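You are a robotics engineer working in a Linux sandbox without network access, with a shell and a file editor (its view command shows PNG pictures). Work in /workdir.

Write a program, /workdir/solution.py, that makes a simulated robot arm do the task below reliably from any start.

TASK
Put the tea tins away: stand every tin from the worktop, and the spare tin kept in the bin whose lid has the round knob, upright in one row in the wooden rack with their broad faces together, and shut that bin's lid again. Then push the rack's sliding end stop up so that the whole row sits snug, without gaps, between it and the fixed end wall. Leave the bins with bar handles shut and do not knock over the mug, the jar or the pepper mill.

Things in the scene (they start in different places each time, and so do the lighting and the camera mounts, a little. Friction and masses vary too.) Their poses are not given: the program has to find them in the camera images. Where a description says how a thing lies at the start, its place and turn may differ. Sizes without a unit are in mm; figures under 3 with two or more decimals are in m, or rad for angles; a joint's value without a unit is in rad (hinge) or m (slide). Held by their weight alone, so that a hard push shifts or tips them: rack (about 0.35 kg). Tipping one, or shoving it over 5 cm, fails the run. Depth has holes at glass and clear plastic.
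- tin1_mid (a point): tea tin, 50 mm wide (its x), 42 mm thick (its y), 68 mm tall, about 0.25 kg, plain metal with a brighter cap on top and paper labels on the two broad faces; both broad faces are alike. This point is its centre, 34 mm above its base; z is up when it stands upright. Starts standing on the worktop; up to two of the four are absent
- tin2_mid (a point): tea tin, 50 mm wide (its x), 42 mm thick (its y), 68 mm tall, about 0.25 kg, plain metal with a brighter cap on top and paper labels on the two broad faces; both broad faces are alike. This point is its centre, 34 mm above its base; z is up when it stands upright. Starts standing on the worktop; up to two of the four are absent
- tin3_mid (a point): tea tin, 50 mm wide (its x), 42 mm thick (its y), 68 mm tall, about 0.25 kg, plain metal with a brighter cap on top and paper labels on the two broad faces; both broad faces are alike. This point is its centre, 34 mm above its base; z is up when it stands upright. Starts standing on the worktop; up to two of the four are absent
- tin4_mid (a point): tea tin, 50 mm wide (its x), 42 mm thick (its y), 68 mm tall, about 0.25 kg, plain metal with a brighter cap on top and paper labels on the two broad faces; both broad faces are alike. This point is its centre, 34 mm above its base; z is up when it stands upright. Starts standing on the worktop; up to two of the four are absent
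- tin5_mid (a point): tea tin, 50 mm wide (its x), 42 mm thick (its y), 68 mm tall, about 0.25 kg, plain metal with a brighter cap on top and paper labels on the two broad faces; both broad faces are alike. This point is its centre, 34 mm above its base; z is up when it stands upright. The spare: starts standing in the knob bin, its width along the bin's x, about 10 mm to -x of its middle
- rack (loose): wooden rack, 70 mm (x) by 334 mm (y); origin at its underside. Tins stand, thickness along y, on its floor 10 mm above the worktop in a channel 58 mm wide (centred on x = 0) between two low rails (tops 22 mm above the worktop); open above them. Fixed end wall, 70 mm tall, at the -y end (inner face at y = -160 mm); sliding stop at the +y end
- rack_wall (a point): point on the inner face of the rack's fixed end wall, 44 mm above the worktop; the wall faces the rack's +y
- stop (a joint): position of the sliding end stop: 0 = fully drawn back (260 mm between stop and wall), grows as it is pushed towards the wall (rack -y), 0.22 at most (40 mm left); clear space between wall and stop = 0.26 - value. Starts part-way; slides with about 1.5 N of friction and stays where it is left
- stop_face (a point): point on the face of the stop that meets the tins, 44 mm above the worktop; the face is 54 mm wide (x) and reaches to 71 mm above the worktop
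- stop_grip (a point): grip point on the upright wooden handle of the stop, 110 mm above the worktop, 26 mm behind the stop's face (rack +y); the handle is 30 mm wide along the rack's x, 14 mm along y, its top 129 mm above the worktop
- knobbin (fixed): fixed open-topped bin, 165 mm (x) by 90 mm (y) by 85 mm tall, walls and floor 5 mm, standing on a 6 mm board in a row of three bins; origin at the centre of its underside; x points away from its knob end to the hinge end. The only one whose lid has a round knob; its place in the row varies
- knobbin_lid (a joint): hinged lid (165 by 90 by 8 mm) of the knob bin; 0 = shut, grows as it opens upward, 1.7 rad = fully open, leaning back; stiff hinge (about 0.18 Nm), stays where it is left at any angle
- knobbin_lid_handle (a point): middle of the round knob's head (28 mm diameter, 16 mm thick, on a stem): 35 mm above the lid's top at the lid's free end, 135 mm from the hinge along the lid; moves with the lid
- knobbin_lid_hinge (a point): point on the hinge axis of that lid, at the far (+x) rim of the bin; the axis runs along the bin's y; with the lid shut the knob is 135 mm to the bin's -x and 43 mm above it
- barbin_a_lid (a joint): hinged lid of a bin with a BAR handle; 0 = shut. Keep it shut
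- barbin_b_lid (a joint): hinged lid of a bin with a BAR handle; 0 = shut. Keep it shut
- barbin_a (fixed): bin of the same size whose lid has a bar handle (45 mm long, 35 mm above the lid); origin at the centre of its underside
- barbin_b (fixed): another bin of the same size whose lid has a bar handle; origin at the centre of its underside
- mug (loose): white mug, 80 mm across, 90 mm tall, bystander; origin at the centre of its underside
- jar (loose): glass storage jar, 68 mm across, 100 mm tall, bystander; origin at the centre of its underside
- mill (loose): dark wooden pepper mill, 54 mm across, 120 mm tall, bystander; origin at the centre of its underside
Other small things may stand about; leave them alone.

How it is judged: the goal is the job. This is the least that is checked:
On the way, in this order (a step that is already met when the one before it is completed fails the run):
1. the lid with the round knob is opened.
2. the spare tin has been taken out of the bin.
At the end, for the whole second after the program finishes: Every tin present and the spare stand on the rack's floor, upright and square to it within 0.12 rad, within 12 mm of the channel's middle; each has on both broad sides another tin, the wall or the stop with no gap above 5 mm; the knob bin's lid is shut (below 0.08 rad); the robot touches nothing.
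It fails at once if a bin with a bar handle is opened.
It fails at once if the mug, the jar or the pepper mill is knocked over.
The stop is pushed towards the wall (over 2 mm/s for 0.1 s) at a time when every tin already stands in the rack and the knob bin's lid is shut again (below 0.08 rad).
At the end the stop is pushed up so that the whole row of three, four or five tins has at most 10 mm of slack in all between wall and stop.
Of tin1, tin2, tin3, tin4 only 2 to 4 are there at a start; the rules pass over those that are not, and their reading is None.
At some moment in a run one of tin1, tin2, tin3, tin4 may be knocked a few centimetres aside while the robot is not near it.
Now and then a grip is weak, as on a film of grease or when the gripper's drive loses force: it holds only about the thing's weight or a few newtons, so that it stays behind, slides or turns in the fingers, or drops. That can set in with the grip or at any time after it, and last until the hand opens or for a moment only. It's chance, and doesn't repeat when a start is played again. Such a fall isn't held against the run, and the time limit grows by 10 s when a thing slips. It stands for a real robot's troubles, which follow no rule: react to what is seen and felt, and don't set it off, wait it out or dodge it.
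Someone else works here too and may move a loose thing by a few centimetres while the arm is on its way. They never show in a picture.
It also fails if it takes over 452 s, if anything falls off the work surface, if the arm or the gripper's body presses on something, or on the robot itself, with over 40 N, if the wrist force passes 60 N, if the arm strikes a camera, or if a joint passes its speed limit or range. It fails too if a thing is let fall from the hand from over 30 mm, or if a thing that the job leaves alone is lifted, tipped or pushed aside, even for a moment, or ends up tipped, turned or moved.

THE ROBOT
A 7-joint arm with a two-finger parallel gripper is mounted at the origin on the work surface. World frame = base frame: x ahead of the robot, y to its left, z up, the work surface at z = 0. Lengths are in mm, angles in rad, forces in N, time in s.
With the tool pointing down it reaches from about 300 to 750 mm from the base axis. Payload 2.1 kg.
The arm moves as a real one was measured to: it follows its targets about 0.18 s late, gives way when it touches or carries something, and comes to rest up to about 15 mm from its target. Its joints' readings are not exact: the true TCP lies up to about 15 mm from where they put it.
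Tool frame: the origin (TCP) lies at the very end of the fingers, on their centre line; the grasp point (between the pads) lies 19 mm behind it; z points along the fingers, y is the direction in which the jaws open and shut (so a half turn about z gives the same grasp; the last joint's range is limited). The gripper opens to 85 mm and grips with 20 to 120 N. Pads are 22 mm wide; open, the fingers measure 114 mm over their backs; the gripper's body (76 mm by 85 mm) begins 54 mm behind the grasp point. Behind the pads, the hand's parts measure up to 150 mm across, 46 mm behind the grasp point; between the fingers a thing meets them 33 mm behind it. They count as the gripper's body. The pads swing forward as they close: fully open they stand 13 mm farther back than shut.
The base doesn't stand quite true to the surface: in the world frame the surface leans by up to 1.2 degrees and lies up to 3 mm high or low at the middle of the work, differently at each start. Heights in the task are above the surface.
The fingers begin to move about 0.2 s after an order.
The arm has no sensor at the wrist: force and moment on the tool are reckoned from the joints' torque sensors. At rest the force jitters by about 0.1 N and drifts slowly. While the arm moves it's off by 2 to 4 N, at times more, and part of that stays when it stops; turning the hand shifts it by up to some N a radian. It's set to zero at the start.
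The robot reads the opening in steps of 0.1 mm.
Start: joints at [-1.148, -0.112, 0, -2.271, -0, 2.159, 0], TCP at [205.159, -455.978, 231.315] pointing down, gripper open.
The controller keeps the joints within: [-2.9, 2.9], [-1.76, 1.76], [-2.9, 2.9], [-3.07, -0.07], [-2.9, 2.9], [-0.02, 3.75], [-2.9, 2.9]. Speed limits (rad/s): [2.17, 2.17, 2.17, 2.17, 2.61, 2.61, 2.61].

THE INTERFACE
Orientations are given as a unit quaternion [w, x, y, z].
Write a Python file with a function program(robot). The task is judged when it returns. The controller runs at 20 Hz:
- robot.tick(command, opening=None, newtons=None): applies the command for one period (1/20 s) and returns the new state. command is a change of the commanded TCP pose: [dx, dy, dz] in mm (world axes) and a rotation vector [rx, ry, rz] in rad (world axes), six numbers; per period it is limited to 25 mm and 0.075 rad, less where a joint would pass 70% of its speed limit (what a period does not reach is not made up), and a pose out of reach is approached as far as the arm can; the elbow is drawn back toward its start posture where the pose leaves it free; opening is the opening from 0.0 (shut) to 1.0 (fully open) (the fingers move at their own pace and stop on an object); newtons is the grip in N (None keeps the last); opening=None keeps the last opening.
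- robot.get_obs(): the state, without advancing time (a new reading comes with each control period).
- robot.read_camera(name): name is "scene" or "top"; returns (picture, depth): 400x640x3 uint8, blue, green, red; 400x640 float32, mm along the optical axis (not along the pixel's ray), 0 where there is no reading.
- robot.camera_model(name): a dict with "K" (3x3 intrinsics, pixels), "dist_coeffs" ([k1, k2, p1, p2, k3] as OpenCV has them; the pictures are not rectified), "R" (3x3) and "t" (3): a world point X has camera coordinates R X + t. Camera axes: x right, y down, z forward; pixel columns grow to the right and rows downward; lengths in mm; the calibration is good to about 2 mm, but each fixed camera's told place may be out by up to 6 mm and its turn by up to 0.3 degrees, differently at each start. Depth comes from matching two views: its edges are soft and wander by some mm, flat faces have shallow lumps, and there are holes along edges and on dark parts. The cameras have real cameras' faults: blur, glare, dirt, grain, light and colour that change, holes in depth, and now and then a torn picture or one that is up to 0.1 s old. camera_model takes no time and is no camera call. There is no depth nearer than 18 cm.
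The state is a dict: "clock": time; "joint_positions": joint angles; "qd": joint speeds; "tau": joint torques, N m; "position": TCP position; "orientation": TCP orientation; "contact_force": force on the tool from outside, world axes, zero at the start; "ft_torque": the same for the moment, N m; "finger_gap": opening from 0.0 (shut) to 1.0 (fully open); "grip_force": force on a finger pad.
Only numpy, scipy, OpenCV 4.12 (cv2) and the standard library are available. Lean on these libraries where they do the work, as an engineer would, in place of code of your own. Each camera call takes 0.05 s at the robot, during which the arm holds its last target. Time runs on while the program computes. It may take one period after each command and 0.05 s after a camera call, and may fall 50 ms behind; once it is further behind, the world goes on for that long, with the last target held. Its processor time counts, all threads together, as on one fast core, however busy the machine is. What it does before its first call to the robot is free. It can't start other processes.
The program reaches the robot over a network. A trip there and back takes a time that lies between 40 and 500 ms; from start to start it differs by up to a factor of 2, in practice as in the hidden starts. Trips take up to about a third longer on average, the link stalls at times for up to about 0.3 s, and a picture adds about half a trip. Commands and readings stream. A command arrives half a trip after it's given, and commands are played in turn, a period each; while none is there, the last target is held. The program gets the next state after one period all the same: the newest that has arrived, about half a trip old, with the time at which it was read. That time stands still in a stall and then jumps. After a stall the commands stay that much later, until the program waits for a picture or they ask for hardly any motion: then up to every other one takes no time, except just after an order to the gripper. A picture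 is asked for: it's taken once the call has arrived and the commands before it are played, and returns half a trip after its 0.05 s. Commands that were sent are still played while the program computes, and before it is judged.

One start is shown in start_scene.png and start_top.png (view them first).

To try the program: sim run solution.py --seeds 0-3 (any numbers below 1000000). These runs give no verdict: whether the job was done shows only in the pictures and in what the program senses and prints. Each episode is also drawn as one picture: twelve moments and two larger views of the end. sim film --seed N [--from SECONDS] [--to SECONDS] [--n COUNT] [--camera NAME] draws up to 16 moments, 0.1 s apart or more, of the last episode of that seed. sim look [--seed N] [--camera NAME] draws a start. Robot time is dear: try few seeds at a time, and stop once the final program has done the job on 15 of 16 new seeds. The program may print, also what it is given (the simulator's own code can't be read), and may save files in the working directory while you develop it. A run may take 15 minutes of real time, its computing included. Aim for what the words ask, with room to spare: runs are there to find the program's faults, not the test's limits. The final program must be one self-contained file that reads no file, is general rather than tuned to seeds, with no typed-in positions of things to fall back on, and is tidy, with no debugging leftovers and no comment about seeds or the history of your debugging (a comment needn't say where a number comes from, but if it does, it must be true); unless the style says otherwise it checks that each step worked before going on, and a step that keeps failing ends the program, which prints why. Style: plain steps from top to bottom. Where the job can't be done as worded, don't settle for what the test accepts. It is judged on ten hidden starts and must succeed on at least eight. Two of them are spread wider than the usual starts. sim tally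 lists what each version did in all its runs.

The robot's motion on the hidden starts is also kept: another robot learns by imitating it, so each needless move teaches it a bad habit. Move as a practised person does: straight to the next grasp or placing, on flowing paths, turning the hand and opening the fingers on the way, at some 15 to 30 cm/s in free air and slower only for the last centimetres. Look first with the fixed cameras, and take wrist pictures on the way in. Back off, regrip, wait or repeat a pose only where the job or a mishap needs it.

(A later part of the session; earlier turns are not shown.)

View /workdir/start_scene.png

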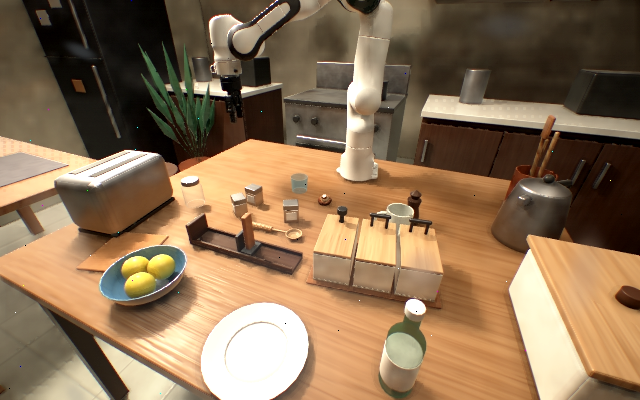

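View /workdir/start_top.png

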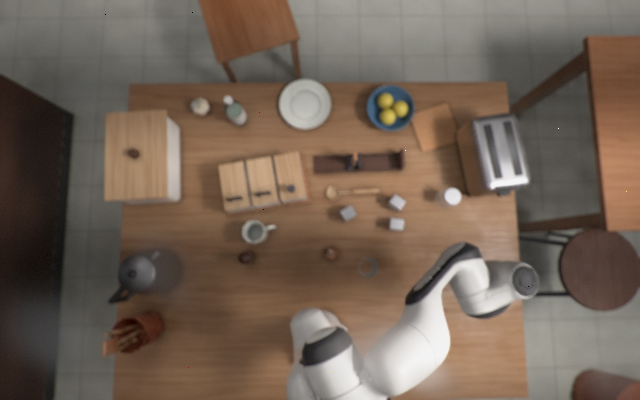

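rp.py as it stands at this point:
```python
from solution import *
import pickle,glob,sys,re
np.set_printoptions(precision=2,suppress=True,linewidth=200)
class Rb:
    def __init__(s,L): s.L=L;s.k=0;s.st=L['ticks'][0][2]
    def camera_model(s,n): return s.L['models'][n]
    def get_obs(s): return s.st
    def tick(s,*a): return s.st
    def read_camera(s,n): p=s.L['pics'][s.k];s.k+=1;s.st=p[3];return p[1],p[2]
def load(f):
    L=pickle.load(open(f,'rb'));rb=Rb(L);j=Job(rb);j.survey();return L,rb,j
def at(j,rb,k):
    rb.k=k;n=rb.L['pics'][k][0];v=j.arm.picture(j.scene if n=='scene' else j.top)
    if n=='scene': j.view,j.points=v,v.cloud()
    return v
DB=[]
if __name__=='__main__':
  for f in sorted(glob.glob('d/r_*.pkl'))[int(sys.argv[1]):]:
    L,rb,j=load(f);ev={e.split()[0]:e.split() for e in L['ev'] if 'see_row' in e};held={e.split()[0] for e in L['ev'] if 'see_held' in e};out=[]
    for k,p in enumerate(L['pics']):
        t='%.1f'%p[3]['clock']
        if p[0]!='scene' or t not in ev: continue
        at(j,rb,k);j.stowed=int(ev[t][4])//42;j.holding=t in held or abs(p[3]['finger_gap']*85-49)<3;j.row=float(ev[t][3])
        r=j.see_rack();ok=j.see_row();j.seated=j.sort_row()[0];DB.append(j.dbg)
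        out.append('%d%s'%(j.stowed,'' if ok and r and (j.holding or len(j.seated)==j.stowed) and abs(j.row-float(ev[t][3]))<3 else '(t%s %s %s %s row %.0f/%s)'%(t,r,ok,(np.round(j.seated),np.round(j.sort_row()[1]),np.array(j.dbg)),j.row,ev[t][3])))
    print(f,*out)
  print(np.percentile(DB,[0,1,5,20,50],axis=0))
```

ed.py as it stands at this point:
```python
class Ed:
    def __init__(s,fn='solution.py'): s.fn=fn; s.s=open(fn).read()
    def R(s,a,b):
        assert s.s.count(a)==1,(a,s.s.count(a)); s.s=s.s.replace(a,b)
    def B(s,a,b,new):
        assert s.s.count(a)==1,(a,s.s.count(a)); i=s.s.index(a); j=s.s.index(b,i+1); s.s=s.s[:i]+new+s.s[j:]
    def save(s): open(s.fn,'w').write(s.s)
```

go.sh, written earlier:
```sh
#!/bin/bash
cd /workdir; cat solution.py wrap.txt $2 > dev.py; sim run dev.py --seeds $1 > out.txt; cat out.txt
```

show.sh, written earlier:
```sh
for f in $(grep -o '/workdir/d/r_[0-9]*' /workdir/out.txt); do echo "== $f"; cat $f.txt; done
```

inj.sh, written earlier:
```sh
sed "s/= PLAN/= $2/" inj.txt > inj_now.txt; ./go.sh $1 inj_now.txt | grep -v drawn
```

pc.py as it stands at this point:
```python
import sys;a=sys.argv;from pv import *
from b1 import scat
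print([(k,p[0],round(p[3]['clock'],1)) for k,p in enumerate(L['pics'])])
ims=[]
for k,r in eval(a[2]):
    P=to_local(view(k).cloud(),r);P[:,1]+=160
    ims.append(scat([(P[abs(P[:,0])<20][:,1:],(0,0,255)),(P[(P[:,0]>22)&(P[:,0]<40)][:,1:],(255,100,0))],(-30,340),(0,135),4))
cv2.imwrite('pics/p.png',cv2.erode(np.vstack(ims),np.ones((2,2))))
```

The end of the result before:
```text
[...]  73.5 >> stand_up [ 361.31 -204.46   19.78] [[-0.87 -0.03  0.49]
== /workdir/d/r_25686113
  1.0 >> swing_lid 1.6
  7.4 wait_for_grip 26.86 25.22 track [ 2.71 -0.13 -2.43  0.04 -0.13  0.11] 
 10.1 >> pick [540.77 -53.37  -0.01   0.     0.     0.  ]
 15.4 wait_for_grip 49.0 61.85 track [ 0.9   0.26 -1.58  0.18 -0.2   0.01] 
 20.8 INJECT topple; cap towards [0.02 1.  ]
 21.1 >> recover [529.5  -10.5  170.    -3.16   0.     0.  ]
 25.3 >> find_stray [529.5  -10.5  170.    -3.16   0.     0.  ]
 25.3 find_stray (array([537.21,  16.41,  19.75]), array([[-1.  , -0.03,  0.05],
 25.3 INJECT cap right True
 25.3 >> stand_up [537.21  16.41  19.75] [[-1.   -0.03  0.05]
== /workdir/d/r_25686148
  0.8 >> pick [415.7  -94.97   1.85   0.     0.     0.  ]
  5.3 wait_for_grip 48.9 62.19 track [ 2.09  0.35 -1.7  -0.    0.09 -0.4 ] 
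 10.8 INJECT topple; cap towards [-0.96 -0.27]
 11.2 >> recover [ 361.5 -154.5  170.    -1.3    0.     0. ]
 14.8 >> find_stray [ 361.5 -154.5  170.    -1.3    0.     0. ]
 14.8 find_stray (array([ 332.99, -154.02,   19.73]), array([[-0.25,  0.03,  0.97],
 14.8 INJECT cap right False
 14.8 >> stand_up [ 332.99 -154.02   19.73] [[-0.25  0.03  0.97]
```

```bash
cd /workdir; cat > t2.py <<'E'
from rp import *
ims=[]
for f in sys.argv[1:]:
  L,rb,j=load(f)
  for n,mid,axes,sg in L.get('lying',[]):
    v=at(j,rb,n-2);top=at(j,rb,n-1);j.lid=1.58;j.mark_knob_bin(j.heights);j.note_obstacles(v,v.cloud());j.note_obstacles(top,top.cloud(edge=35))
    j.arm.goal=L['ticks'][L['pics'][n-1][7]-1][0];j.arm.joints=np.array(rb.st['joint_positions'])
    cr,cl=j.arm.can_reach,j.clearance;out=[]
    def cr2(p): r=cr(p);out.append('R%d:%d'%(len(p),r));return r
    def cl2(*a): r=cl(*a);out.append('c%.0f'%r);return r
    j.arm.can_reach,j.clearance=cr2,cl2
    j.travel=lambda *a,**k:1/0
    try: j.stand_up(mid,axes,axes[:,2]*sg)
    except Exception as e: print(mid,axes[:,2]*sg,len(j.free_spots(85)),repr(e),*out[:30])
    j.arm.can_reach,j.clearance=cr,cl
    for w in (v,top):
        u,vv,_=w.camera.project(mid);im=cv2.resize(w.picture[vv-20:vv+20,u-20:u+20],None,fx=8,fy=8,interpolation=cv2.INTER_CUBIC)
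        u2,v2,_=w.camera.project(mid+axes[:,2]*sg*60);cv2.circle(im,(int(164+(u2-u)*8),int(164+(v2-vv)*8)),5,(0,0,255),-1);ims.append(im)
n=len(ims)//2;cv2.imwrite('pics/p.png',np.vstack([np.hstack(ims[0::2]),np.hstack(ims[1::2])]))
E
python3 t2.py d/r_25686285.pkl d/r_25686113.pkl d/r_25686148.pkl
```

View /workdir/pics/p.png

```text
[441.08 -66.83  20.72] [0.85 0.52 0.  ] 1 ZeroDivisionError('division by zero') R2:0 R2:1 c18 c-15 c-9 c9 c13 R2:1 c30 R3:0 c30 R3:1
[ 462.81 -316.88   19.74] [ 0.55  0.83 -0.02] 4 Failure('a tin lies where the hand cannot get at it') R2:1 c-0 R2:1 c-5 R2:1 c6 c6 c14 c14 R2:1 c6 c6 c14 c14
[ 361.31 -204.46   19.78] [0.49 0.87 0.02] 0 Failure('a tin lies where the hand cannot get at it') R2:0 R2:1 c16 R2:1 R2:1
[537.21  16.41  19.75] [0.05 1.   0.01] 1 ZeroDivisionError('division by zero') R2:1 c1 R2:0 R2:1 c23 R3:1
[ 332.99 -154.02   19.73] [-0.97 -0.25  0.02] 0 Failure('a tin lies where the hand cannot get at it') R2:0 R2:0 R2:1 R2:1
```

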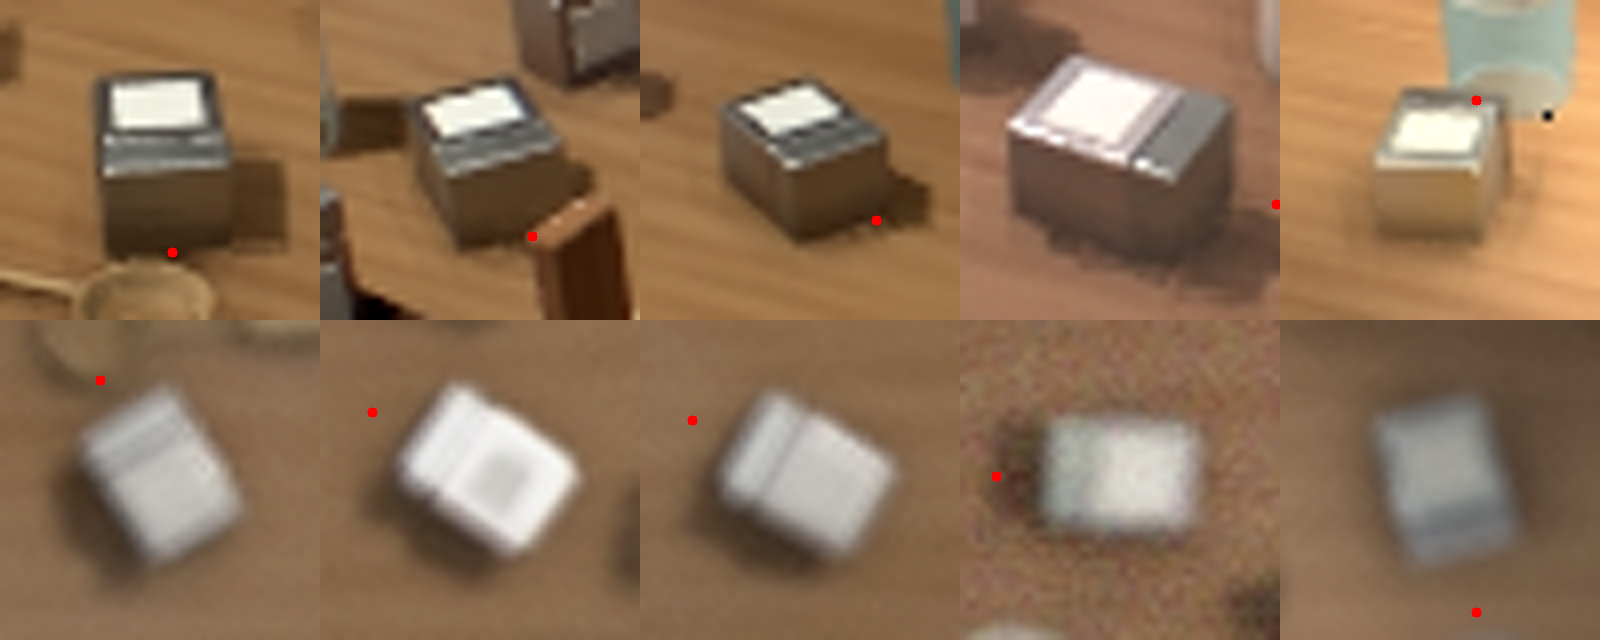

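```bash
cd /workdir; python3 - <<'E'
from ed import Ed
e=Ed()
e.B("    def cap_end","    def stand_up","")
e.R("self.cap_end(middle, axes, [self.view, top])","cap_end(self.view, middle, axes)")
e.R("def cell_of(",'''def cap_end(view, middle, axes):
    """The direction from a tin's middle to its cap: the labels, and the plain sides, run on towards the base."""
    picture, vote = view.picture.astype(float), 0.0
    towards = (view.camera.eye - middle) / np.linalg.norm(view.camera.eye - middle)
    for k, weight in ((0, 1), (1, 3)):
        facing = axes[:, k] @ towards
        face = middle + np.sign(facing) * TIN[k] / 2 * axes[:, k]

        def colour(along):
            spots = [face + a * axes[:, 2] + b * axes[:, 1 - k] for a in along + np.arange(-3, 4, 2) for b in range(-10, 11, 4)]
            u, v, _ = view.camera.project(np.array(spots))
            return picture[v, u].mean(0)

        if abs(facing) > 0.2:
            vote += weight * abs(facing) * (np.abs(colour(18) - colour(0)).sum() - np.abs(colour(-18) - colour(0)).sum())
    return axes[:, 2] if vote > 0 else -axes[:, 2]


def cell_of(''')
e.B("    def free_spots","    # ------------------------------------------------------------ the lid",'''    def free_spots(self):
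        """Empty places on the worktop that the scene camera sees; the near and roomy ones first."""
        room = ndimage.distance_transform_edt(cv2.medianBlur(self.heights, 3) < 11) * CELL
        spots = [spot for spot in place_of(np.argwhere(room[::7, ::7] > 50) * 7)
                 if 350 < np.hypot(*spot) < 600 and abs(spot[1]) < spot[0] and not self.hidden_by_open_lid(spot)]
        return sorted(spots, key=lambda spot: apart(spot, self.arm.goal) - 5 * min(room[cell_of(spot)], 85))

''')
e.B("        spots = self.free_spots(70)","        self.travel(self.route(raised(down, 45)))",'''        for spot in self.free_spots():
            yaw = jaw_yaw(self.rack[2] + (0 if grasp.across == WIDE else np.pi / 2), spot, self.arm.goal[3])
            down = pose_at([*spot, TALL - grasp.depth - 3], yaw)
            if self.clearance(down, 74, self.obstacles(spot, 135)) > 12:
                break
        else:
            raise Failure("there is no free spot to set a tin down")
''')
e.R("loose_tin([*spots[0], self.rack[2]])","loose_tin([*spot, self.rack[2]])")
e.R("self.free_spots(85)[:12:2]","self.free_spots()[:30:3]")
e.R("""        obstacles = self.obstacles(middle, 330)
        obstacles = obstacles[np.any(np.abs((obstacles - middle) @ axes) > np.add(TIN, 24) / 2, axis=1)]
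""","""        outline = np.r_[middle[:2], np.arctan2(cap[1], cap[0])]
        mark(self.heights, outline, (-TALL / 2 - 9, TALL / 2 + 9, -size / 2 - 9, size / 2 + 9), 0)
        self.mark_rack(self.heights, with_row=False)
        obstacles = self.obstacles(middle, 330)
""")
e.R("self.obstacles(spot, 330)) > 15","self.obstacles(spot, 330)) > 12")
e.R("tin, self.rack[2] - np.pi)\n            middle","tin, near)\n            middle")
e.R("        best = -np.inf\n        for across","""        near = self.rack[2] - np.pi             # the yaw at the rack; in the bin it keeps the wrist's button off the lid
        near += 0 if tin[3] else 0.45 * (self.arm.goal[3] - near)
        best = -np.inf
        for across""")
e.save()
e=Ed('inj.txt');e.R("free_spots(85)","free_spots()");e.R("_ce = Job.cap_end","_ce = cap_end");e.R("def _cap(self, middle, axes, views):","def cap_end(view, middle, axes):");e.R("_ce(self, middle, axes, views)","_ce(view, middle, axes)");e.R("Job.cap_end = _cap\nCHEAT = True","CHEAT = False");e.save()
e=Ed('t2.py');e.R("free_spots(85)","free_spots()");e.R("print(mid,","print(cap_end(v,mid,axes)@axes[:,2]*sg,mid,");e.save()
E
python3 t2.py d/r_25686285.pkl d/r_25686113.pkl d/r_25686148.pkl;sh inj.sh 16,17,18 "['face',None,'side',None,'side2']"; sh show.sh | grep -E "==|INJ|>>|STOP|False|stray|grip"
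```

```text
1.0 [441.08 -66.83  20.72] [0.85 0.52 0.  ] 109 ZeroDivisionError('division by zero') R2:0 R2:1 c25 c-6 c-6 c-15 c42 R3:0 c-4 c-5 c-20 c23 R3:0 c-7 c-13 c-20 c7 c-19 c-21 c-18 c21 R3:0 c30 R3:0 c-10 c-9 c38 R3:0 c32 R3:1
0.9999999999999999 [ 462.81 -316.88   19.74] [ 0.55  0.83 -0.02] 139 ZeroDivisionError('division by zero') R2:1 c-4 R2:1 c-12 R2:1 c38 R3:0 c38 R3:1
1.0000000000000002 [ 361.31 -204.46   19.78] [0.49 0.87 0.02] 141 ZeroDivisionError('division by zero') R2:0 R2:1 c16 c-8 c-7 c-17 c4 c-13 c-16 c-18 c8 c25 R3:0 c-9 c-8 c1 c30 R3:0 c-10 c-9 c14 R3:0 c28 R3:0 c5 c-1 c26 R3:0 c-20 c-21
1.0000000000000002 [537.21  16.41  19.75] [0.05 1.   0.01] 132 ZeroDivisionError('division by zero') R2:1 c1 R2:0 R2:1 c5 c5 c7 c7 c4 c4 c8 c8 c7 c7 c4 c4 c18 R3:1
1.0 [ 332.99 -154.02   19.73] [-0.97 -0.25  0.02] 51 ZeroDivisionError('division by zero') R2:0 R2:0 R2:1 c3 c3 c18 R3:0 c18 R3:1
seed 16: ran (85.08 s, 3.38 s of it while the program computed)
  peaks (forces smoothed over 0.04 s; joint_speed as a share of its limit): {'wrist_N': 12.4, 'joint_speed': 0.65}; upsets: ['tin1 was moved 20 mm at 12.8 s']
  printed:
    /workdir/d/r_25939760.pkl
    Setback: a tin went astray
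    Setback: a tin went astray
    Setback: a tin went astray
    Setback: a tin did not go down between the rails
    Setback: a tin did not go down between the rails
    Setback: a tin did not go down between the rails
    Setback: a tin did not go down between the rails
    Setback: a tin did not go down between the rails
    Setback: a tin did not go down between the rails
    Setback: a tin did not go down between the rails
    Stopped: too many setbacks, the last being that a tin did not go down between the rails
seed 17: stopped at 151.95 s: the program stopped with an error, or used up its computing time (151.95 s, 5.64 s of it while the program computed)
  peaks (forces smoothed over 0.04 s; joint_speed as a share of its limit): {'wrist_N': 22.05, 'joint_speed': 0.67}; upsets: ['tin3 knocked at 41.5 s']
  printed:
    Traceback (most recent call last):
      File "/workdir/dev.py", line 1460, in program
        finally: _pk.dump(_LOG, open(fn, 'wb'))
                 ~~~~~~~~^^^^^^^^^^^^^^^^^^^^^^
    OSError: [Errno 27] File too large
    /workdir/d/r_25939713.pkl
    Setback: a tin went astray
    Setback: a tin went astray
    Setback: a tin went astray
    Setback: a tin went astray
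    Setback: a tin went astray
    Setback: a tin went astray
    Setback: a tin went astray
    Setback: a tin went astray
    Done: 3 tins stand in the rack with -3.2 mm of slack.
seed 18: stopped at 24.99 s: the force at the wrist passed 60 N (24.99 s, 1.11 s of it while the program computed)
  peaks (forces smoothed over 0.04 s; joint_speed as a share of its limit): {'wrist_N': 60.05, 'joint_speed': 0.73}; upsets: ['tin3 knocked at 8.0 s', 'tin1 was moved 35 mm at 12.0 s']
  printed:
    /workdir/d/r_25941470.pkl
    Setback: a tin went astray
3 run
== /workdir/d/r_25939760
  1.0 >> swing_lid 1.6
  7.5 wait_for_grip 26.96 25.29 track [ 3.07 -0.51 -2.36 -0.01 -0.17  0.07] 
 10.2 >> pick [540.66 -53.18  -0.02   0.     0.     0.  ]
 15.5 wait_for_grip 49.0 62.42 track [ 1.65  0.88 -1.98 -0.02  0.11  0.02] 
 20.9 INJECT topple; cap towards [0.02 1.  ]
 21.2 >> recover [562.5  -49.5  170.    -3.16   0.     0.  ]
 25.6 >> find_stray [562.5  -49.5  170.    -3.16   0.     0.  ]
 25.6 find_stray (array([570.28, -23.05,  19.52]), array([[-1.  , -0.01,  0.09],
 25.6 INJECT cap right True
 25.6 >> stand_up [570.28 -23.05  19.52] [[-1.   -0.01  0.09]
 31.2 wait_for_grip 48.49 62.13 track [ 0.57 -1.11 -0.46  0.53 -0.94 -0.19] 
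 38.3 >> recover [ 352.5  -301.5    18.     -0.71    0.     -0.  ]
 42.6 >> find_stray [ 352.5  -301.5    18.     -0.71    0.     -0.  ]
 42.6 find_stray (array([ 354.48, -293.23,   19.58]), array([[-0.76, -0.07,  0.65],
 42.6 INJECT cap right False
 42.6 >> stand_up [ 354.48 -293.23   19.58] [[-0.76 -0.07  0.65]
 48.1 wait_for_grip 49.52 61.25 track [-0.72  1.31 -2.7   0.7  -0.45  1.84] 
 55.0 >> recover [562.5   13.5   33.    -3.12  -0.79  -0.02]
 56.0 >> pick [553.72  12.19   3.13   0.     0.     0.  ]
 59.2 wait_for_grip 48.8 63.31 track [-3.17 -2.51  3.36  0.13 -0.61 -0.56] 
 59.2 >> place 34
 62.8 MOVE STOPPED [ 675.67 -165.49   43.57   -3.18   -0.03    0.  ] [-5.16  1.24  7.33] 48.798360655737696
== /workdir/d/r_25939713
  0.8 >> pick [415.37 -94.26   1.79   0.     0.     0.  ]
  5.3 wait_for_grip 48.9 62.2 track [ 1.47  0.44 -1.45 -0.01  0.08 -0.36] 
 10.8 INJECT topple; cap towards [-0.97 -0.23]
 11.1 >> recover [ 373.5  -154.5   170.     -1.33    0.      0.  ]
 14.8 >> find_stray [ 373.5  -154.5   170.     -1.33    0.      0.  ]
 14.8 find_stray (array([ 346.59, -152.31,   20.05]), array([[ 0.24,  0.03, -0.97],
 14.8 INJECT cap right True
 14.8 >> stand_up [ 346.59 -152.31   20.05] [[ 0.24  0.03 -0.97]
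 19.8 wait_for_grip 48.49 62.17 track [ 1.49  1.16 -1.77  0.5  -0.68  0.1 ] 
 25.3 >> recover [ 352.5  -154.5    18.     -0.41    0.     -0.  ]
 29.2 >> find_stray [ 352.5  -154.5    18.     -0.41    0.     -0.  ]
 29.2 find_stray (array([ 352.15, -151.12,   20.26]), array([[-0.92, -0.02,  0.4 ],
 29.2 INJECT cap right True
 29.2 >> stand_up [ 352.15 -151.12   20.26] [[-0.92 -0.02  0.4 ]
 34.5 wait_for_grip 48.49 61.84 track [ 0.98  1.09 -2.17 -0.    0.87 -0.54] 
 42.2 >> recover [ 352.5  -154.5    18.     -0.41    0.     -0.  ]
 46.2 >> swing_lid 1.6
 49.6 wait_for_grip 26.86 25.67 track [ 1.52 -1.21 -1.33  0.1  -0.28  0.22] 
 52.3 >> pick [ 414.12 -436.76    0.22    0.      0.      0.  ]
 57.9 wait_for_grip 1.74 0.0 track [ 2.99  3.33 -1.58  0.29  0.67 -0.84] 
 58.5 >> recover [ 414.12 -436.76    0.22    0.      0.      0.  ]
 63.3 >> find_stray [ 414.12 -436.76    0.22    0.      0.      0.  ]
 63.3 find_stray (array([ 352.43, -149.94,   19.95]), array([[-0.91,  0.02,  0.41],
 63.3 INJECT cap right False
 63.3 >> stand_up [ 352.43 -149.94   19.95] [[-0.91  0.02  0.41]
 68.2 wait_for_grip 48.39 62.14 track [ 0.74  0.55 -1.93  0.03  0.71 -0.51] 
 73.0 >> recover [ 373.5  -154.5    18.     -3.53   -0.      0.  ]
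 77.0 >> find_stray [ 373.5  -154.5    18.     -3.53   -0.      0.  ]
 77.0 find_stray (array([ 371.95, -150.87,   18.93]), array([[-0.92, -0.02,  0.38],
 77.0 INJECT cap right False
 77.0 >> stand_up [ 371.95 -150.87   18.93] [[-0.92 -0.02  0.38]
 82.5 wait_for_grip 49.0 61.61 track [ 0.89  2.7  -1.95 -0.37  0.49 -0.03] 
 90.6 >> recover [ 394.5  -133.5    33.     -3.47   -0.74    0.25]
 91.5 >> pick [ 400.25 -120.73    2.77    0.      0.      0.  ]
 94.4 wait_for_grip 49.11 61.61 track [ 0.39  1.36 -2.32  0.6  -0.16 -0.16] 
 94.4 >> place 34
 98.8 >> pick [ 355.14 -431.69    0.26    0.      0.      0.  ]
102.6 wait_for_grip 48.9 62.2 track [ 0.81  1.15 -0.59  0.35  0.1  -0.02] 
108.4 INJECT topple; cap towards [-0.97 -0.25]
108.7 >> recover [ 310.5  -301.5   170.     -2.89    0.      0.  ]
109.7 >> pick [ 330.09 -298.      3.25    0.      0.      0.  ]
112.6 wait_for_grip 49.0 61.62 track [ 2.2  -0.2  -1.1   0.06  0.46 -0.27] 
112.6 >> place 34
117.3 >> pick [583.63 102.29   0.29  11.     0.     0.  ]
121.4 wait_for_grip 48.7 62.23 track [ 0.48  0.36 -0.7   0.13  0.49 -0.28] 
128.1 INJECT topple; cap towards [0.96 0.28]
128.4 >> recover [ 373.5  -154.5   170.     -2.85    0.      0.  ]
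129.4 >> pick [ 351.22 -164.45    0.22    0.      0.      0.  ]
132.3 wait_for_grip 49.0 61.81 track [ 1.26  2.59 -2.32  0.73 -0.12  0.09] 
132.3 >> place 34
136.7 >> swing_lid 0.0
141.3 wait_for_grip 26.86 25.7 track [ 1.47  1.15 -0.33  0.15 -1.72 -0.46] 
146.5 >> slide_stop
148.0 wait_for_grip 29.01 69.83 track [ 0.32  0.1  -1.33  0.42 -1.3   0.09] 
148.0 >> stroke 126.0 15.2 22.0
== /workdir/d/r_25941470
  0.7 >> swing_lid 1.6
  6.9 wait_for_grip 26.96 25.96 track [ 1.42  0.75 -2.6   0.02  0.04  0.21] 
  9.5 >> pick [453.9  -81.79   1.63   0.     0.     0.  ]
 14.8 wait_for_grip 49.0 61.7 track [ 1.09  0.01 -1.31  0.35 -0.59 -0.1 ] 
 20.8 INJECT topple; cap towards [-0.99 -0.11]
 21.1 >> recover [ 352.5  -133.5   170.     -1.46    0.      0.  ]
 22.0 >> pick [ 378.89 -125.5     1.73    0.      0.      0.  ]
 24.6 MOVE STOPPED [ 383.57 -125.07   34.     -1.27    0.      0.  ] [-13.55   0.73  53.36] 74.01768149882903
```

```bash
cd /workdir && wc -l solution.py && sed -n 1,480p solution.py
```

```bash
cd /workdir && sed -n 481,940p solution.py
```

```bash
cd /workdir && sed -n 941,1400p solution.py
```

```bash
cd /workdir && cat go.sh show.sh inj.sh wrap.txt ed.py pv.py pl.py; ls; ls d | tail -20
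```

```text
1403 solution.py
"""Stand the tea tins and the spare from the knob bin in the rack, shut the bin, push the stop up.

Lengths are in mm. Everything is placed in the worktop frame: the scene camera's idea of the world,
levelled so that the worktop is z = 0. The hand is measured in that same camera before each grasp
and placing, so the errors of the joints and of the camera mount cancel.
A thing's pose is (x, y, yaw, ...); the hand's is (x, y, z, jaw yaw, lean about x, lean about y).
"""
from collections import namedtuple
from itertools import product

import cv2
import numpy as np
from scipy import ndimage
from scipy.optimize import least_squares
from scipy.spatial.transform import Rotation

cv2.setNumThreads(1)

WIDE, THICK, TALL = 50.0, 42.0, 68.0            # a tin
TIN = (WIDE, THICK, TALL)
TIN_WEIGHT = 2.45
WALL_Y, RACK_FLOOR = -160.0, 10.0               # in the rack's frame
HANDLE_FRONT, HANDLE_BACK = 19.0, 33.0          # behind the stop's face
MOST_SPACE = 255.0                              # between wall and stop, just short of the stop's end
BIN_PITCH, BIN_FLOOR = 100.0, 11.0
HINGE = np.array([82.5, 0.0, 91.0])             # in a bin's frame
KNOB = np.array([-135.0, 0.0, 43.0])            # from the hinge, lid shut
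LID_OPEN = 1.6
FULL_GAP = 85.0
QUARTERS = np.arange(4) * np.pi / 4             # yaws to start a tin's fit from
UP = np.array([0.0, 0.0, 1.0])

CELL = 3.0                                      # the height map's grid
MAP_LOW, MAP_HIGH = np.array([120.0, -660.0]), np.array([870.0, 660.0])
MAP_SHAPE = tuple(((MAP_HIGH - MAP_LOW) / CELL).astype(int))


class Failure(Exception):
    """A step that cannot be got to work."""


class TinLost(Exception):
    """A tin has left the hand, or the place where it stood; the argument is where."""


# ---------------------------------------------------------------- geometry

def turn(vector):
    return cv2.Rodrigues(np.array(vector, float))[0]


def turn_between(before, after):
    return Rotation.from_matrix(after @ before.T).as_rotvec()


def to_local(points, pose):
    return (np.asarray(points, float) - [pose[0], pose[1], 0]) @ turn(pose[2] * UP)


def to_world(points, pose):
    return np.asarray(points, float) @ turn(pose[2] * UP).T + [pose[0], pose[1], 0]


def around(points, centre, radius):
    return points[np.hypot(points[:, 0] - centre[0], points[:, 1] - centre[1]) < radius]


def wrap(angle, period=2 * np.pi):
    return (angle + period / 2) % period - period / 2


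def hand_axes(pose):
    c, s = np.cos(pose[3]), np.sin(pose[3])
    return turn([pose[4], pose[5], 0]) @ np.array([[-s, c, 0], [c, s, 0], [0, 0, -1]])


def hand_pose(point, axes, near_yaw):
    """The inverse of hand_axes, with the yaw taken within half a turn of `near_yaw`."""
    lean = np.cross(-UP, axes[:, 2])
    lean *= np.arccos(np.clip(-axes[2, 2], -1, 1)) / max(np.linalg.norm(lean), 1e-9)
    jaws = turn(-lean) @ axes[:, 1]
    return pose_at(point, near_yaw + wrap(np.arctan2(jaws[1], jaws[0]) - near_yaw), lean)


def pose_at(point, yaw, lean=(0.0, 0.0)):
    return np.r_[point, yaw, lean[:2]]


def raised(pose, height):
    return pose + [0, 0, height, 0, 0, 0]


def backed(pose, distance):
    return np.r_[pose[:3] - distance * hand_axes(pose)[:, 2], pose[3:]]


def apart(a, b):
    return np.hypot(a[0] - b[0], a[1] - b[1])


def box_distance(points, boxes):
    """Distance to the nearest of the boxes (x0, x1, y0, y1, z0, z1); negative inside."""
    boxes = np.asarray(boxes, float)
    x, y, z = (np.maximum(boxes[:, 2 * k, None] - points[:, k], points[:, k] - boxes[:, 2 * k + 1, None])
               for k in range(3))
    outside = np.sqrt(np.maximum(x, 0) ** 2 + np.maximum(y, 0) ** 2 + np.maximum(z, 0) ** 2)
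    return (outside + np.minimum(np.maximum(np.maximum(x, y), z), 0)).min(0)


def face_distance(points, boxes, eye):
    """Distance to the nearest of those faces of the boxes that are turned towards the eye."""
    faces = []
    for box in boxes:
        for k in range(3):
            low, high = box[2 * k:2 * k + 2]
            if not low <= eye[k] <= high:
                side = low if eye[k] < low else high
                faces.append((*box[:2 * k], side, side, *box[2 * k + 2:]))
    return box_distance(points, faces)


def fit(distance, points, start, spread, gates=(12, 5)):
    """Parameters near `start` that lay a model on the points; `spread` is how far each may be out."""
    start, spread = np.array(start, float), np.array(spread, float)

    def misfit(v, near, soft):
        off = distance(near, start + (v - 1) * spread)
        return np.r_[np.sign(off) * soft * np.sqrt(np.log1p((off / soft) ** 2)), 2 * (v - 1)]

    v = np.ones(len(start))
    for gate in gates:
        near = points[np.abs(distance(points, start + (v - 1) * spread)) < gate]
        if len(near) < 15:
            break
        v = least_squares(misfit, v, args=(near[::len(near) // 700 + 1], gate / 2.5), max_nfev=8, xtol=5e-3, ftol=2e-3).x
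    return start + (v - 1) * spread


# ---------------------------------------------------------------- models of the things

def tin_distance(points, tin, eye, base=0.0):
    box = (-WIDE / 2, WIDE / 2, -THICK / 2, THICK / 2, base, base + TALL)
    return face_distance(to_local(points, tin), [box], to_local(eye, tin))


def rack_distance(points, rack, eye):
    """A rack's pose is (x, y, yaw, clear space between wall and stop)."""
    face = WALL_Y + rack[3]
    boxes = [(-35, 35, -170, 160, 0, RACK_FLOOR), (-35, -29, -170, 160, 0, 22), (29, 35, -170, 160, 0, 22),
             (-35, 35, -170, WALL_Y, 0, 70), (-27, 27, face, face + 10, 10, 71), (-27, 27, face, face + 46, 10, 23),
             (-15, 15, face + HANDLE_FRONT, face + HANDLE_BACK, 23, 129)]
    return face_distance(to_local(points, rack), boxes, to_local(eye, rack))


def bins_distance(points, row, eye):
    boxes = [(-82.5, 82.5, y - 45, y + 45, 6, 99) for y in (-BIN_PITCH, 0, BIN_PITCH)]
    return face_distance(to_local(points, row), boxes, to_local(eye, row))


def on_lid(points, angle, knob_bin):
    """Where points of the shut lid, given from its hinge, lie when it is open by `angle`."""
    return to_world(np.asarray(points, float) @ turn([0, angle, 0]).T + HINGE, knob_bin)


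def hand_distance(points, gap):
    """Distance of points in the tool frame to the wrist, the gripper's body and its finger linkages."""
    x, y, z = np.abs(points[:, 0]), np.abs(points[:, 1]), points[:, 2]

    def both(u, v):
        return np.hypot(np.maximum(u, 0), np.maximum(v, 0)) + np.minimum(np.maximum(u, v), 0)

    def link(a, b, radius, half_width):
        dy, dz = b[0] - a[0], b[1] - a[1]
        t = np.clip(((y - a[0]) * dy + (z - a[1]) * dz) / (dy * dy + dz * dz), 0, 1)
        return both(np.hypot(y - a[0] - t * dy, z - a[1] - t * dz) - radius, x - half_width)

    swing = np.arcsin((gap / 2 - 5.5) / 57.5)
    finger = (13.2 + 57.5 * np.sin(swing), -101.6 + 57.5 * np.cos(swing))
    knuckle = (30.6 + 31.7 * np.cos(0.58 - swing), -107.6 + 31.7 * np.sin(0.58 - swing))
    heel = (finger[0] + 18, finger[1] - 6.5)
    radial = np.hypot(x, y)
    return np.min([both(radial - 44, z + 178), both(radial - 37.6, np.abs(z + 151) - 23),
                   both(x - 12, both(y - 37, np.abs(z + 110) - 32)),
                   link((30.6, -107.6), knuckle, 4, 6.6), link(knuckle, heel, 5.6, 13),
                   link((13.2, -101.6), finger, 5.2, 19.3), link(finger, heel, 5.9, 9.5),
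                   link((gap / 2 + 6.2, finger[1] + 8), (gap / 2 + 6.2, finger[1] + 38), 6.2, 11)], 0)


# ---------------------------------------------------------------- seeing

class Camera:
    def __init__(self, model, name, blur):
        self.name, self.blur, self.K = name, blur, np.array(model["K"])
        self.R = np.array(model["R"]).T
        self.eye = -self.R @ model["t"]
        pixels = np.dstack(np.meshgrid(np.arange(640.0), np.arange(400.0))).reshape(-1, 1, 2)
        flat = cv2.undistortPoints(pixels, self.K, np.array(model["dist_coeffs"])).reshape(400, 640, 2)
        self.rays = np.dstack([flat, np.ones((400, 640))]).astype(np.float32)

    def project(self, points):
        """Pixel columns, rows and depths of the points."""
        seen = (points - self.eye) @ self.R @ self.K.T
        u, v = np.rint(seen[..., :2] / seen[..., 2:]).astype(int).clip(0, (639, 399)).T
        return u, v, seen[..., 2]


class View:
    """One picture, with its depth."""

    def __init__(self, camera, picture, depth):
        self.camera, self.picture, self.depth = camera, picture, depth
        kernel = np.ones((3, 3), np.uint8)
        self.step = cv2.dilate(depth, kernel) - cv2.erode(np.where(depth > 0, depth, np.float32(1e5)), kernel)

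    def cloud(self, edge=22.0, above=4.0):
        """Points over the work area, without those at a depth step of more than `edge`."""
        good = (self.depth > 0) & (self.depth < 1600) & (self.step < edge)
        points = (self.camera.rays[good] * self.depth[good][:, None]) @ self.camera.R.T + self.camera.eye
        x, y, z = points.T
        return points[(x > MAP_LOW[0]) & (x < MAP_HIGH[0]) & (y > MAP_LOW[1]) & (y < MAP_HIGH[1]) & (z > above)]

    def level(self):
        """Turn the camera's frame so that the worktop is z = 0; returns that turn and lift."""
        points = self.cloud(above=-30)[::5]
        points = points[(points[:, 2] < 30) & (points[:, 0] < 720) & (np.abs(points[:, 1]) < 450)]
        terms = np.c_[points[:, :2], np.ones(len(points))]
        plane = np.array([0, 0, np.median(points[:, 2])])
        for band in (15, 8, 5, 4, 3):
            near = np.abs(terms @ plane - points[:, 2]) < band
            plane = np.linalg.lstsq(terms[near], points[near, 2], rcond=None)[0]
        R, t = turn([-plane[1], plane[0], 0]), -plane[2] * UP
        self.camera.R, self.camera.eye = R @ self.camera.R, R @ self.camera.eye + t
        return R, t

    def sees_past(self, points):
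        """Which of the points the picture shows to be empty air."""
        u, v, depth = self.camera.project(points)
        return cv2.erode(self.depth, np.ones((3, 3), np.uint8))[v, u] > depth + 15

    def glassware(self):
        """(x, y, radius, height) of each big hole in the depth that stands on the worktop."""
        camera, found = self.camera, []
        holes = cv2.morphologyEx((self.depth == 0).astype(np.uint8), cv2.MORPH_OPEN, np.ones((7, 7), np.uint8))
        for left, top, width, height, _ in cv2.connectedComponentsWithStats(holes)[2][1:]:
            u, v = left + width // 2, min(top + height + 2, 399)
            foot = camera.R @ camera.rays[v, u] * self.depth[v, u] + camera.eye
            if abs(foot[2]) < 10 and max(width, height) < 60:
                scale, away = self.depth[v, u] / camera.K[0, 0], (foot - camera.eye)[:2]
                radius = width * scale / 2
                found.append((*(foot[:2] + away / np.hypot(*away) * (radius + 5)), radius, height * scale))
        return found


Match = namedtuple("Match", "pose cost pixels agreeing")


class Patch:
    """The pixels round a tin, to be compared with a rendered box; its outline tells 50 mm from 42."""

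    def __init__(self, view, centre, base=0.0, inside=None, highest=TALL + 12):
        self.camera, self.base = view.camera, base
        u, v, distance = self.camera.project(np.r_[centre[:2], base + TALL / 2])
        reach = int(66 * self.camera.K[0, 0] / distance)
        window = np.s_[max(v - reach, 0):v + reach + 1, max(u - reach, 0):u + reach + 1]
        rays = (self.camera.rays[window] @ self.camera.R.T).astype(np.float32)
        self.rays = cv2.resize(rays, None, fx=2, fy=2)
        self.ground = np.float32(base - self.camera.eye[2]) / self.rays[..., 2]
        depth = view.depth[window]
        points = rays * depth[..., None] + self.camera.eye
        own = (np.linalg.norm(points[..., :2] - centre[:2], axis=2) < 50) & (points[..., 2] < base + highest)
        self.used = (depth > 0) & (own | (points[..., 2] < base + 14))
        if inside:
            self.used &= inside(points)
        self.depth, self.noise = depth[self.used], np.hypot(2.5, 0.25 * view.step[window][self.used])

    def compare(self, middle, axes):
        """Each pixel's misfit with a tin placed so, and whether the pixel lies on that tin."""
        per_mm = 1 / np.moveaxis(self.rays @ np.float32(axes), 2, 0)
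        centre = np.float32((middle - self.camera.eye) @ axes)[:, None, None] * per_mm
        half = np.float32(TIN)[:, None, None] / 2 * np.abs(per_mm)
        enter = (centre - half).max(0)
        hit = enter < (centre + half).min(0)
        depth = cv2.resize(np.where(hit, enter, self.ground), None, fx=0.5, fy=0.5, interpolation=cv2.INTER_AREA)
        depth = cv2.GaussianBlur(depth, (5, 5), self.camera.blur)
        return (depth[self.used] - self.depth) / self.noise, hit[::2, ::2][self.used]


def match(patches, attitude, start, unit):
    """Vary the parameters of `attitude`, in steps like `unit`, until the rendered tin best fits the patches."""
    def compare(v):
        placed = attitude(start + (v - 100) * unit)
        return [np.concatenate(column) for column in zip(*(patch.compare(*placed) for patch in patches))]

    if sum(len(patch.depth) for patch in patches) < 20:
        return Match(start, 0.0, 0, 0.0)
    result = least_squares(lambda v: compare(v)[0], np.full(len(start), 100.0), diff_step=0.008, loss="cauchy",
                           max_nfev=7, x_scale=0.03)
    misfit, hit = compare(result.x)
    agreeing = (np.abs(misfit[hit]) < 1.5).sum() / max(hit.sum(), 1)
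    return Match(start + (result.x - 100) * unit, result.cost, hit.sum(), agreeing)


def match_standing(patch, start):
    return match([patch], lambda v: (np.r_[v[:2], patch.base + TALL / 2], turn(v[2] * UP)), start, np.array([1.5, 1.5, 0.06]))


def measure_tin(patches, centre, yaws=QUARTERS):
    """Pose of the tin standing near `centre`, from the first patch that shows it well; None if it is no tin."""
    trials = []
    for yaw in yaws:
        start, matches = np.r_[centre[:2], yaw], []
        for patch in patches[::-1]:
            matches.insert(0, match_standing(patch, start))
            start = matches[0].pose
        trials.append(matches)
    clear = [each for each in min(trials, key=lambda matches: sum(each.cost for each in matches)) if each.pixels > 70]
    if not clear or max(each.agreeing for each in clear) < 0.8:
        return None
    return next(each.pose for each in clear if each.agreeing > 0.7)


def measure_stray(patches, points):
    """Middle and axes (width, thickness, height) of the tin, in any attitude, that the points lie on; or None."""
    top = np.percentile(points[:, 2], 90)
    middle = points[points[:, 2] > top - 15, :2].mean(0)
    best, stray = np.inf, None
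    for upward, yaw in product(range(3), QUARTERS):
        def attitude(v):
            return v[:3], turn(v[3:]) @ turn(yaw * UP) @ np.roll(np.eye(3), 2 - upward, axis=0)

        def distance(p, v):
            return box_distance((p - v[:3]) @ attitude(v)[1], [np.outer(TIN, (-0.5, 0.5)).ravel()])

        start = fit(distance, points, (*middle, top - TIN[upward] / 2, 0, 0, 0), (8, 8, 8, 0.2, 0.2, 0.05), (25, 8))
        found = match(patches, attitude, start, np.array([1.5, 1.5, 1.5, 0.06, 0.06, 0.06]))
        centre, axes = attitude(found.pose)
        sunk = np.abs(axes[2]) @ TIN / 2 - centre[2]
        if found.cost < best and found.agreeing > 0.7 and found.pixels > 120 and sunk < 5:
            best, stray = found.cost, (centre, axes)
    return stray


def cap_end(view, middle, axes):
    """The direction from a tin's middle to its cap: the labels, and the plain sides, run on towards the base."""
    picture, vote = view.picture.astype(float), 0.0
    towards = (view.camera.eye - middle) / np.linalg.norm(view.camera.eye - middle)
    for k, weight in ((0, 1), (1, 3)):
        facing = axes[:, k] @ towards
        face = middle + np.sign(facing) * TIN[k] / 2 * axes[:, k]

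        def colour(along):
            spots = [face + a * axes[:, 2] + b * axes[:, 1 - k] for a in along + np.arange(-3, 4, 2) for b in range(-10, 11, 4)]
            u, v, _ = view.camera.project(np.array(spots))
            return picture[v, u].mean(0)

        if abs(facing) > 0.2:
            vote += weight * abs(facing) * (np.abs(colour(18) - colour(0)).sum() - np.abs(colour(-18) - colour(0)).sum())
    return axes[:, 2] if vote > 0 else -axes[:, 2]


def cell_of(xy):
    index = ((xy[..., :2] - MAP_LOW) / CELL).astype(int).clip(0, np.subtract(MAP_SHAPE, 1))
    return index[..., 0], index[..., 1]


def place_of(cells):
    return (np.asarray(cells) + 0.5) * CELL + MAP_LOW


def height_map(points):
    heights = np.zeros(MAP_SHAPE, np.float32)
    np.maximum.at(heights, cell_of(points), points[:, 2].astype(np.float32))
    return cv2.morphologyEx(heights, cv2.MORPH_CLOSE, np.ones((3, 3), np.uint8))


def mark(heights, pose, box, height):
    """Set a height map over a rectangle (x0, x1, y0, y1) of a thing's frame."""
    corners = to_world([(box[i], box[j], 0) for i, j in ((0, 2), (0, 3), (1, 3), (1, 2))], pose)
    cv2.fillConvexPoly(heights, np.transpose(cell_of(corners))[:, ::-1].astype(np.int32), float(height))


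def blobs(mask):
    labels, _ = ndimage.label(mask, np.ones((3, 3)))
    return [place_of(np.argwhere(labels[box] == k + 1) + [box[0].start, box[1].start])
            for k, box in enumerate(ndimage.find_objects(labels))]


def spot_bins(heights):
    """Rough pose of the row of bins from the outline of its lids; x points away from the robot."""
    mask = cv2.morphologyEx(((heights > 80) & (heights < 155)).astype(np.uint8), cv2.MORPH_OPEN, np.ones((5, 5), np.uint8))
    parts = [part for part in blobs(mask) if len(part) > 1100]
    joined = np.zeros(MAP_SHAPE, np.uint8)
    for part in parts:
        joined[cell_of(part)] = 1
    for blob in blobs(cv2.morphologyEx(joined, cv2.MORPH_CLOSE, np.ones((9, 9), np.uint8))):
        centre, size, angle = cv2.minAreaRect(blob.astype(np.float32))
        if abs(min(size) - 165) < 20 and abs(max(size) - 290) < 25:
            yaw = np.radians(angle) + (np.pi / 2 if size[0] > size[1] else 0)
            outward = np.arctan2(centre[1], centre[0])
            row = np.r_[centre, outward + wrap(yaw - outward, np.pi)]
            low, high = np.percentile(to_local(np.c_[blob, blob[:, :1]], row), (3, 97), axis=0)
            return np.r_[to_world((low + high) / 2, row)[:2], row[2]]
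    return None


def spot_knob_bin(points, row):
    """Pose of the bin whose handle is a knob: a bar reaches further to the sides."""
    points = to_local(points, row)
    points = points[(points[:, 2] > 118) & (points[:, 2] < 150) & (np.abs(points[:, 0] + 52) < 22)]
    widths = {}
    for y in (-BIN_PITCH, 0, BIN_PITCH):
        across = points[np.abs(points[:, 1] - y) < 40, 1]
        if len(across) > 10:
            widths[y] = across.std()
    if len(widths) < 3 or sorted(widths.values())[0] > 0.8 * sorted(widths.values())[1]:
        return None
    return np.r_[to_world([0, min(widths, key=widths.get), 0], row)[:2], row[2]]


def spot_rack(heights):
    """Rough pose of the rack: try every turn and stop position about each thing as tall as the stop's handle."""
    yaws, spaces = (grid.ravel() for grid in np.meshgrid(np.arange(-np.pi, np.pi, 0.04), np.arange(40, 261, 5.0)))
    across, along = np.c_[np.cos(yaws), np.sin(yaws)], np.c_[-np.sin(yaws), np.cos(yaws)]
    probes = [(x, y, 6, 135) for x in (-25, 28) for y in range(-140, 151, 48)]
    probes += [(x, y, -9, 7) for x in (-48, 48) for y in range(-140, 151, 48)]
    probes += [(x, -165, 40, 80) for x in range(-27, 28, 9)]
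    probes += [(x, y, -9, 7) for x in (-20, 20) for y in (-187, 175)] + [(x, 150, 6, 30) for x in (-15, 0, 15)]
    best, rack = 0.7 * len(probes), None
    for blob in blobs((heights > 100) & (heights < 140)):
        if 12 < len(blob) < 150 and np.hypot(*blob.mean(0)) < 800:
            centres = blob.mean(0) - along * (WALL_Y + spaces + (HANDLE_FRONT + HANDLE_BACK) / 2)[:, None]
            score = np.zeros(len(yaws))
            for x, y, low, high in probes:
                found = heights[cell_of(centres + x * across + y * along)]
                score += (found > low) & (found < high)
            k = score.argmax()
            if score[k] > best:
                best, rack = score[k], np.r_[centres[k], yaws[k], spaces[k]]
    return rack


def spot_tin_tops(heights, least_cover):
    """Middles of the tin-sized patches that are as high as a tin."""
    cover = ndimage.gaussian_filter((np.abs(heights - TALL) < 8).astype(np.float32), 3.5)
    return list(place_of(np.argwhere((cover == ndimage.maximum_filter(cover, 15)) & (cover > least_cover))))


# ---------------------------------------------------------------- the arm

PERIOD = 0.05
LINKS = [(0, 333, 0), (0, 0, -1), (0, 316, 1), (82.5, 0, 1), (-82.5, 384, -1), (0, 0, 1), (88, 0, 1)]
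FLANGE, TOOL = 107.0, 280.4
# The arm as springs, dampers and dry friction, in SI units: at the joints and at the flange.
JOINT_SPRING, FLANGE_SPRING = np.diag([40, 30, 50, 25, 35, 25, 10]), np.diag([400, 400, 400, 15, 15, 15])
JOINT_DAMPER, FLANGE_DAMPER = np.diag([4, 6, 5, 5, 3, 2, 1]), np.diag([37, 37, 37, 2, 2, 2])
FLANGE_MASS = np.diag([5, 5, 5, 0.02, 0.02, 0.02])
FRICTION_FORWARD = np.array([0.5, 1.0, 0.5, 0.8, 0.5, 0.49, 0.35])
FRICTION_BACK = np.array([0.5, 1.24, 0.5, 1.43, 0.7, 0.35, 0.67])
JOINT_LOW = np.array([-2.9, -1.76, -2.9, -3.07, -2.9, -0.02, -2.9])
JOINT_HIGH = np.array([2.9, 1.76, 2.9, -0.07, 2.9, 3.75, 2.9])
JOINT_STEP = 0.6 * PERIOD * np.array([2.17, 2.17, 2.17, 2.17, 2.61, 2.61, 2.61])
SMOOTHING = np.hanning(11)[1:-1] / np.hanning(11).sum()
FAST, STEADY, GENTLE, TURNING = 280.0, 150.0, 55.0, 1.05


def kinematics(joints):
    """The TCP's position and axes, and the Jacobians (in metres) at the flange and at the TCP."""
    frame, axes, origins = np.eye(4), [], []
    for (a, d, twist), angle in zip(LINKS, joints):
        c, s, flat = np.cos(angle), np.sin(angle), 1 - abs(twist)
        frame = frame @ np.array([[c, -s, 0, a], [s * flat, c * flat, -twist, -d * twist],
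                                  [s * twist, c * twist, flat, d * flat], [0, 0, 0, 1]])
        axes.append(frame[:3, 2])
        origins.append(frame[:3, 3])
    axes, origins = np.array(axes), np.array(origins)
    flange, tcp = (origins[-1] + length * axes[-1] for length in (FLANGE, TOOL))
    return tcp, frame[:3, :3], *(np.vstack([np.cross(axes, p - origins).T / 1000, axes.T]) for p in (flange, tcp))


def elbow_bend(pose):
```

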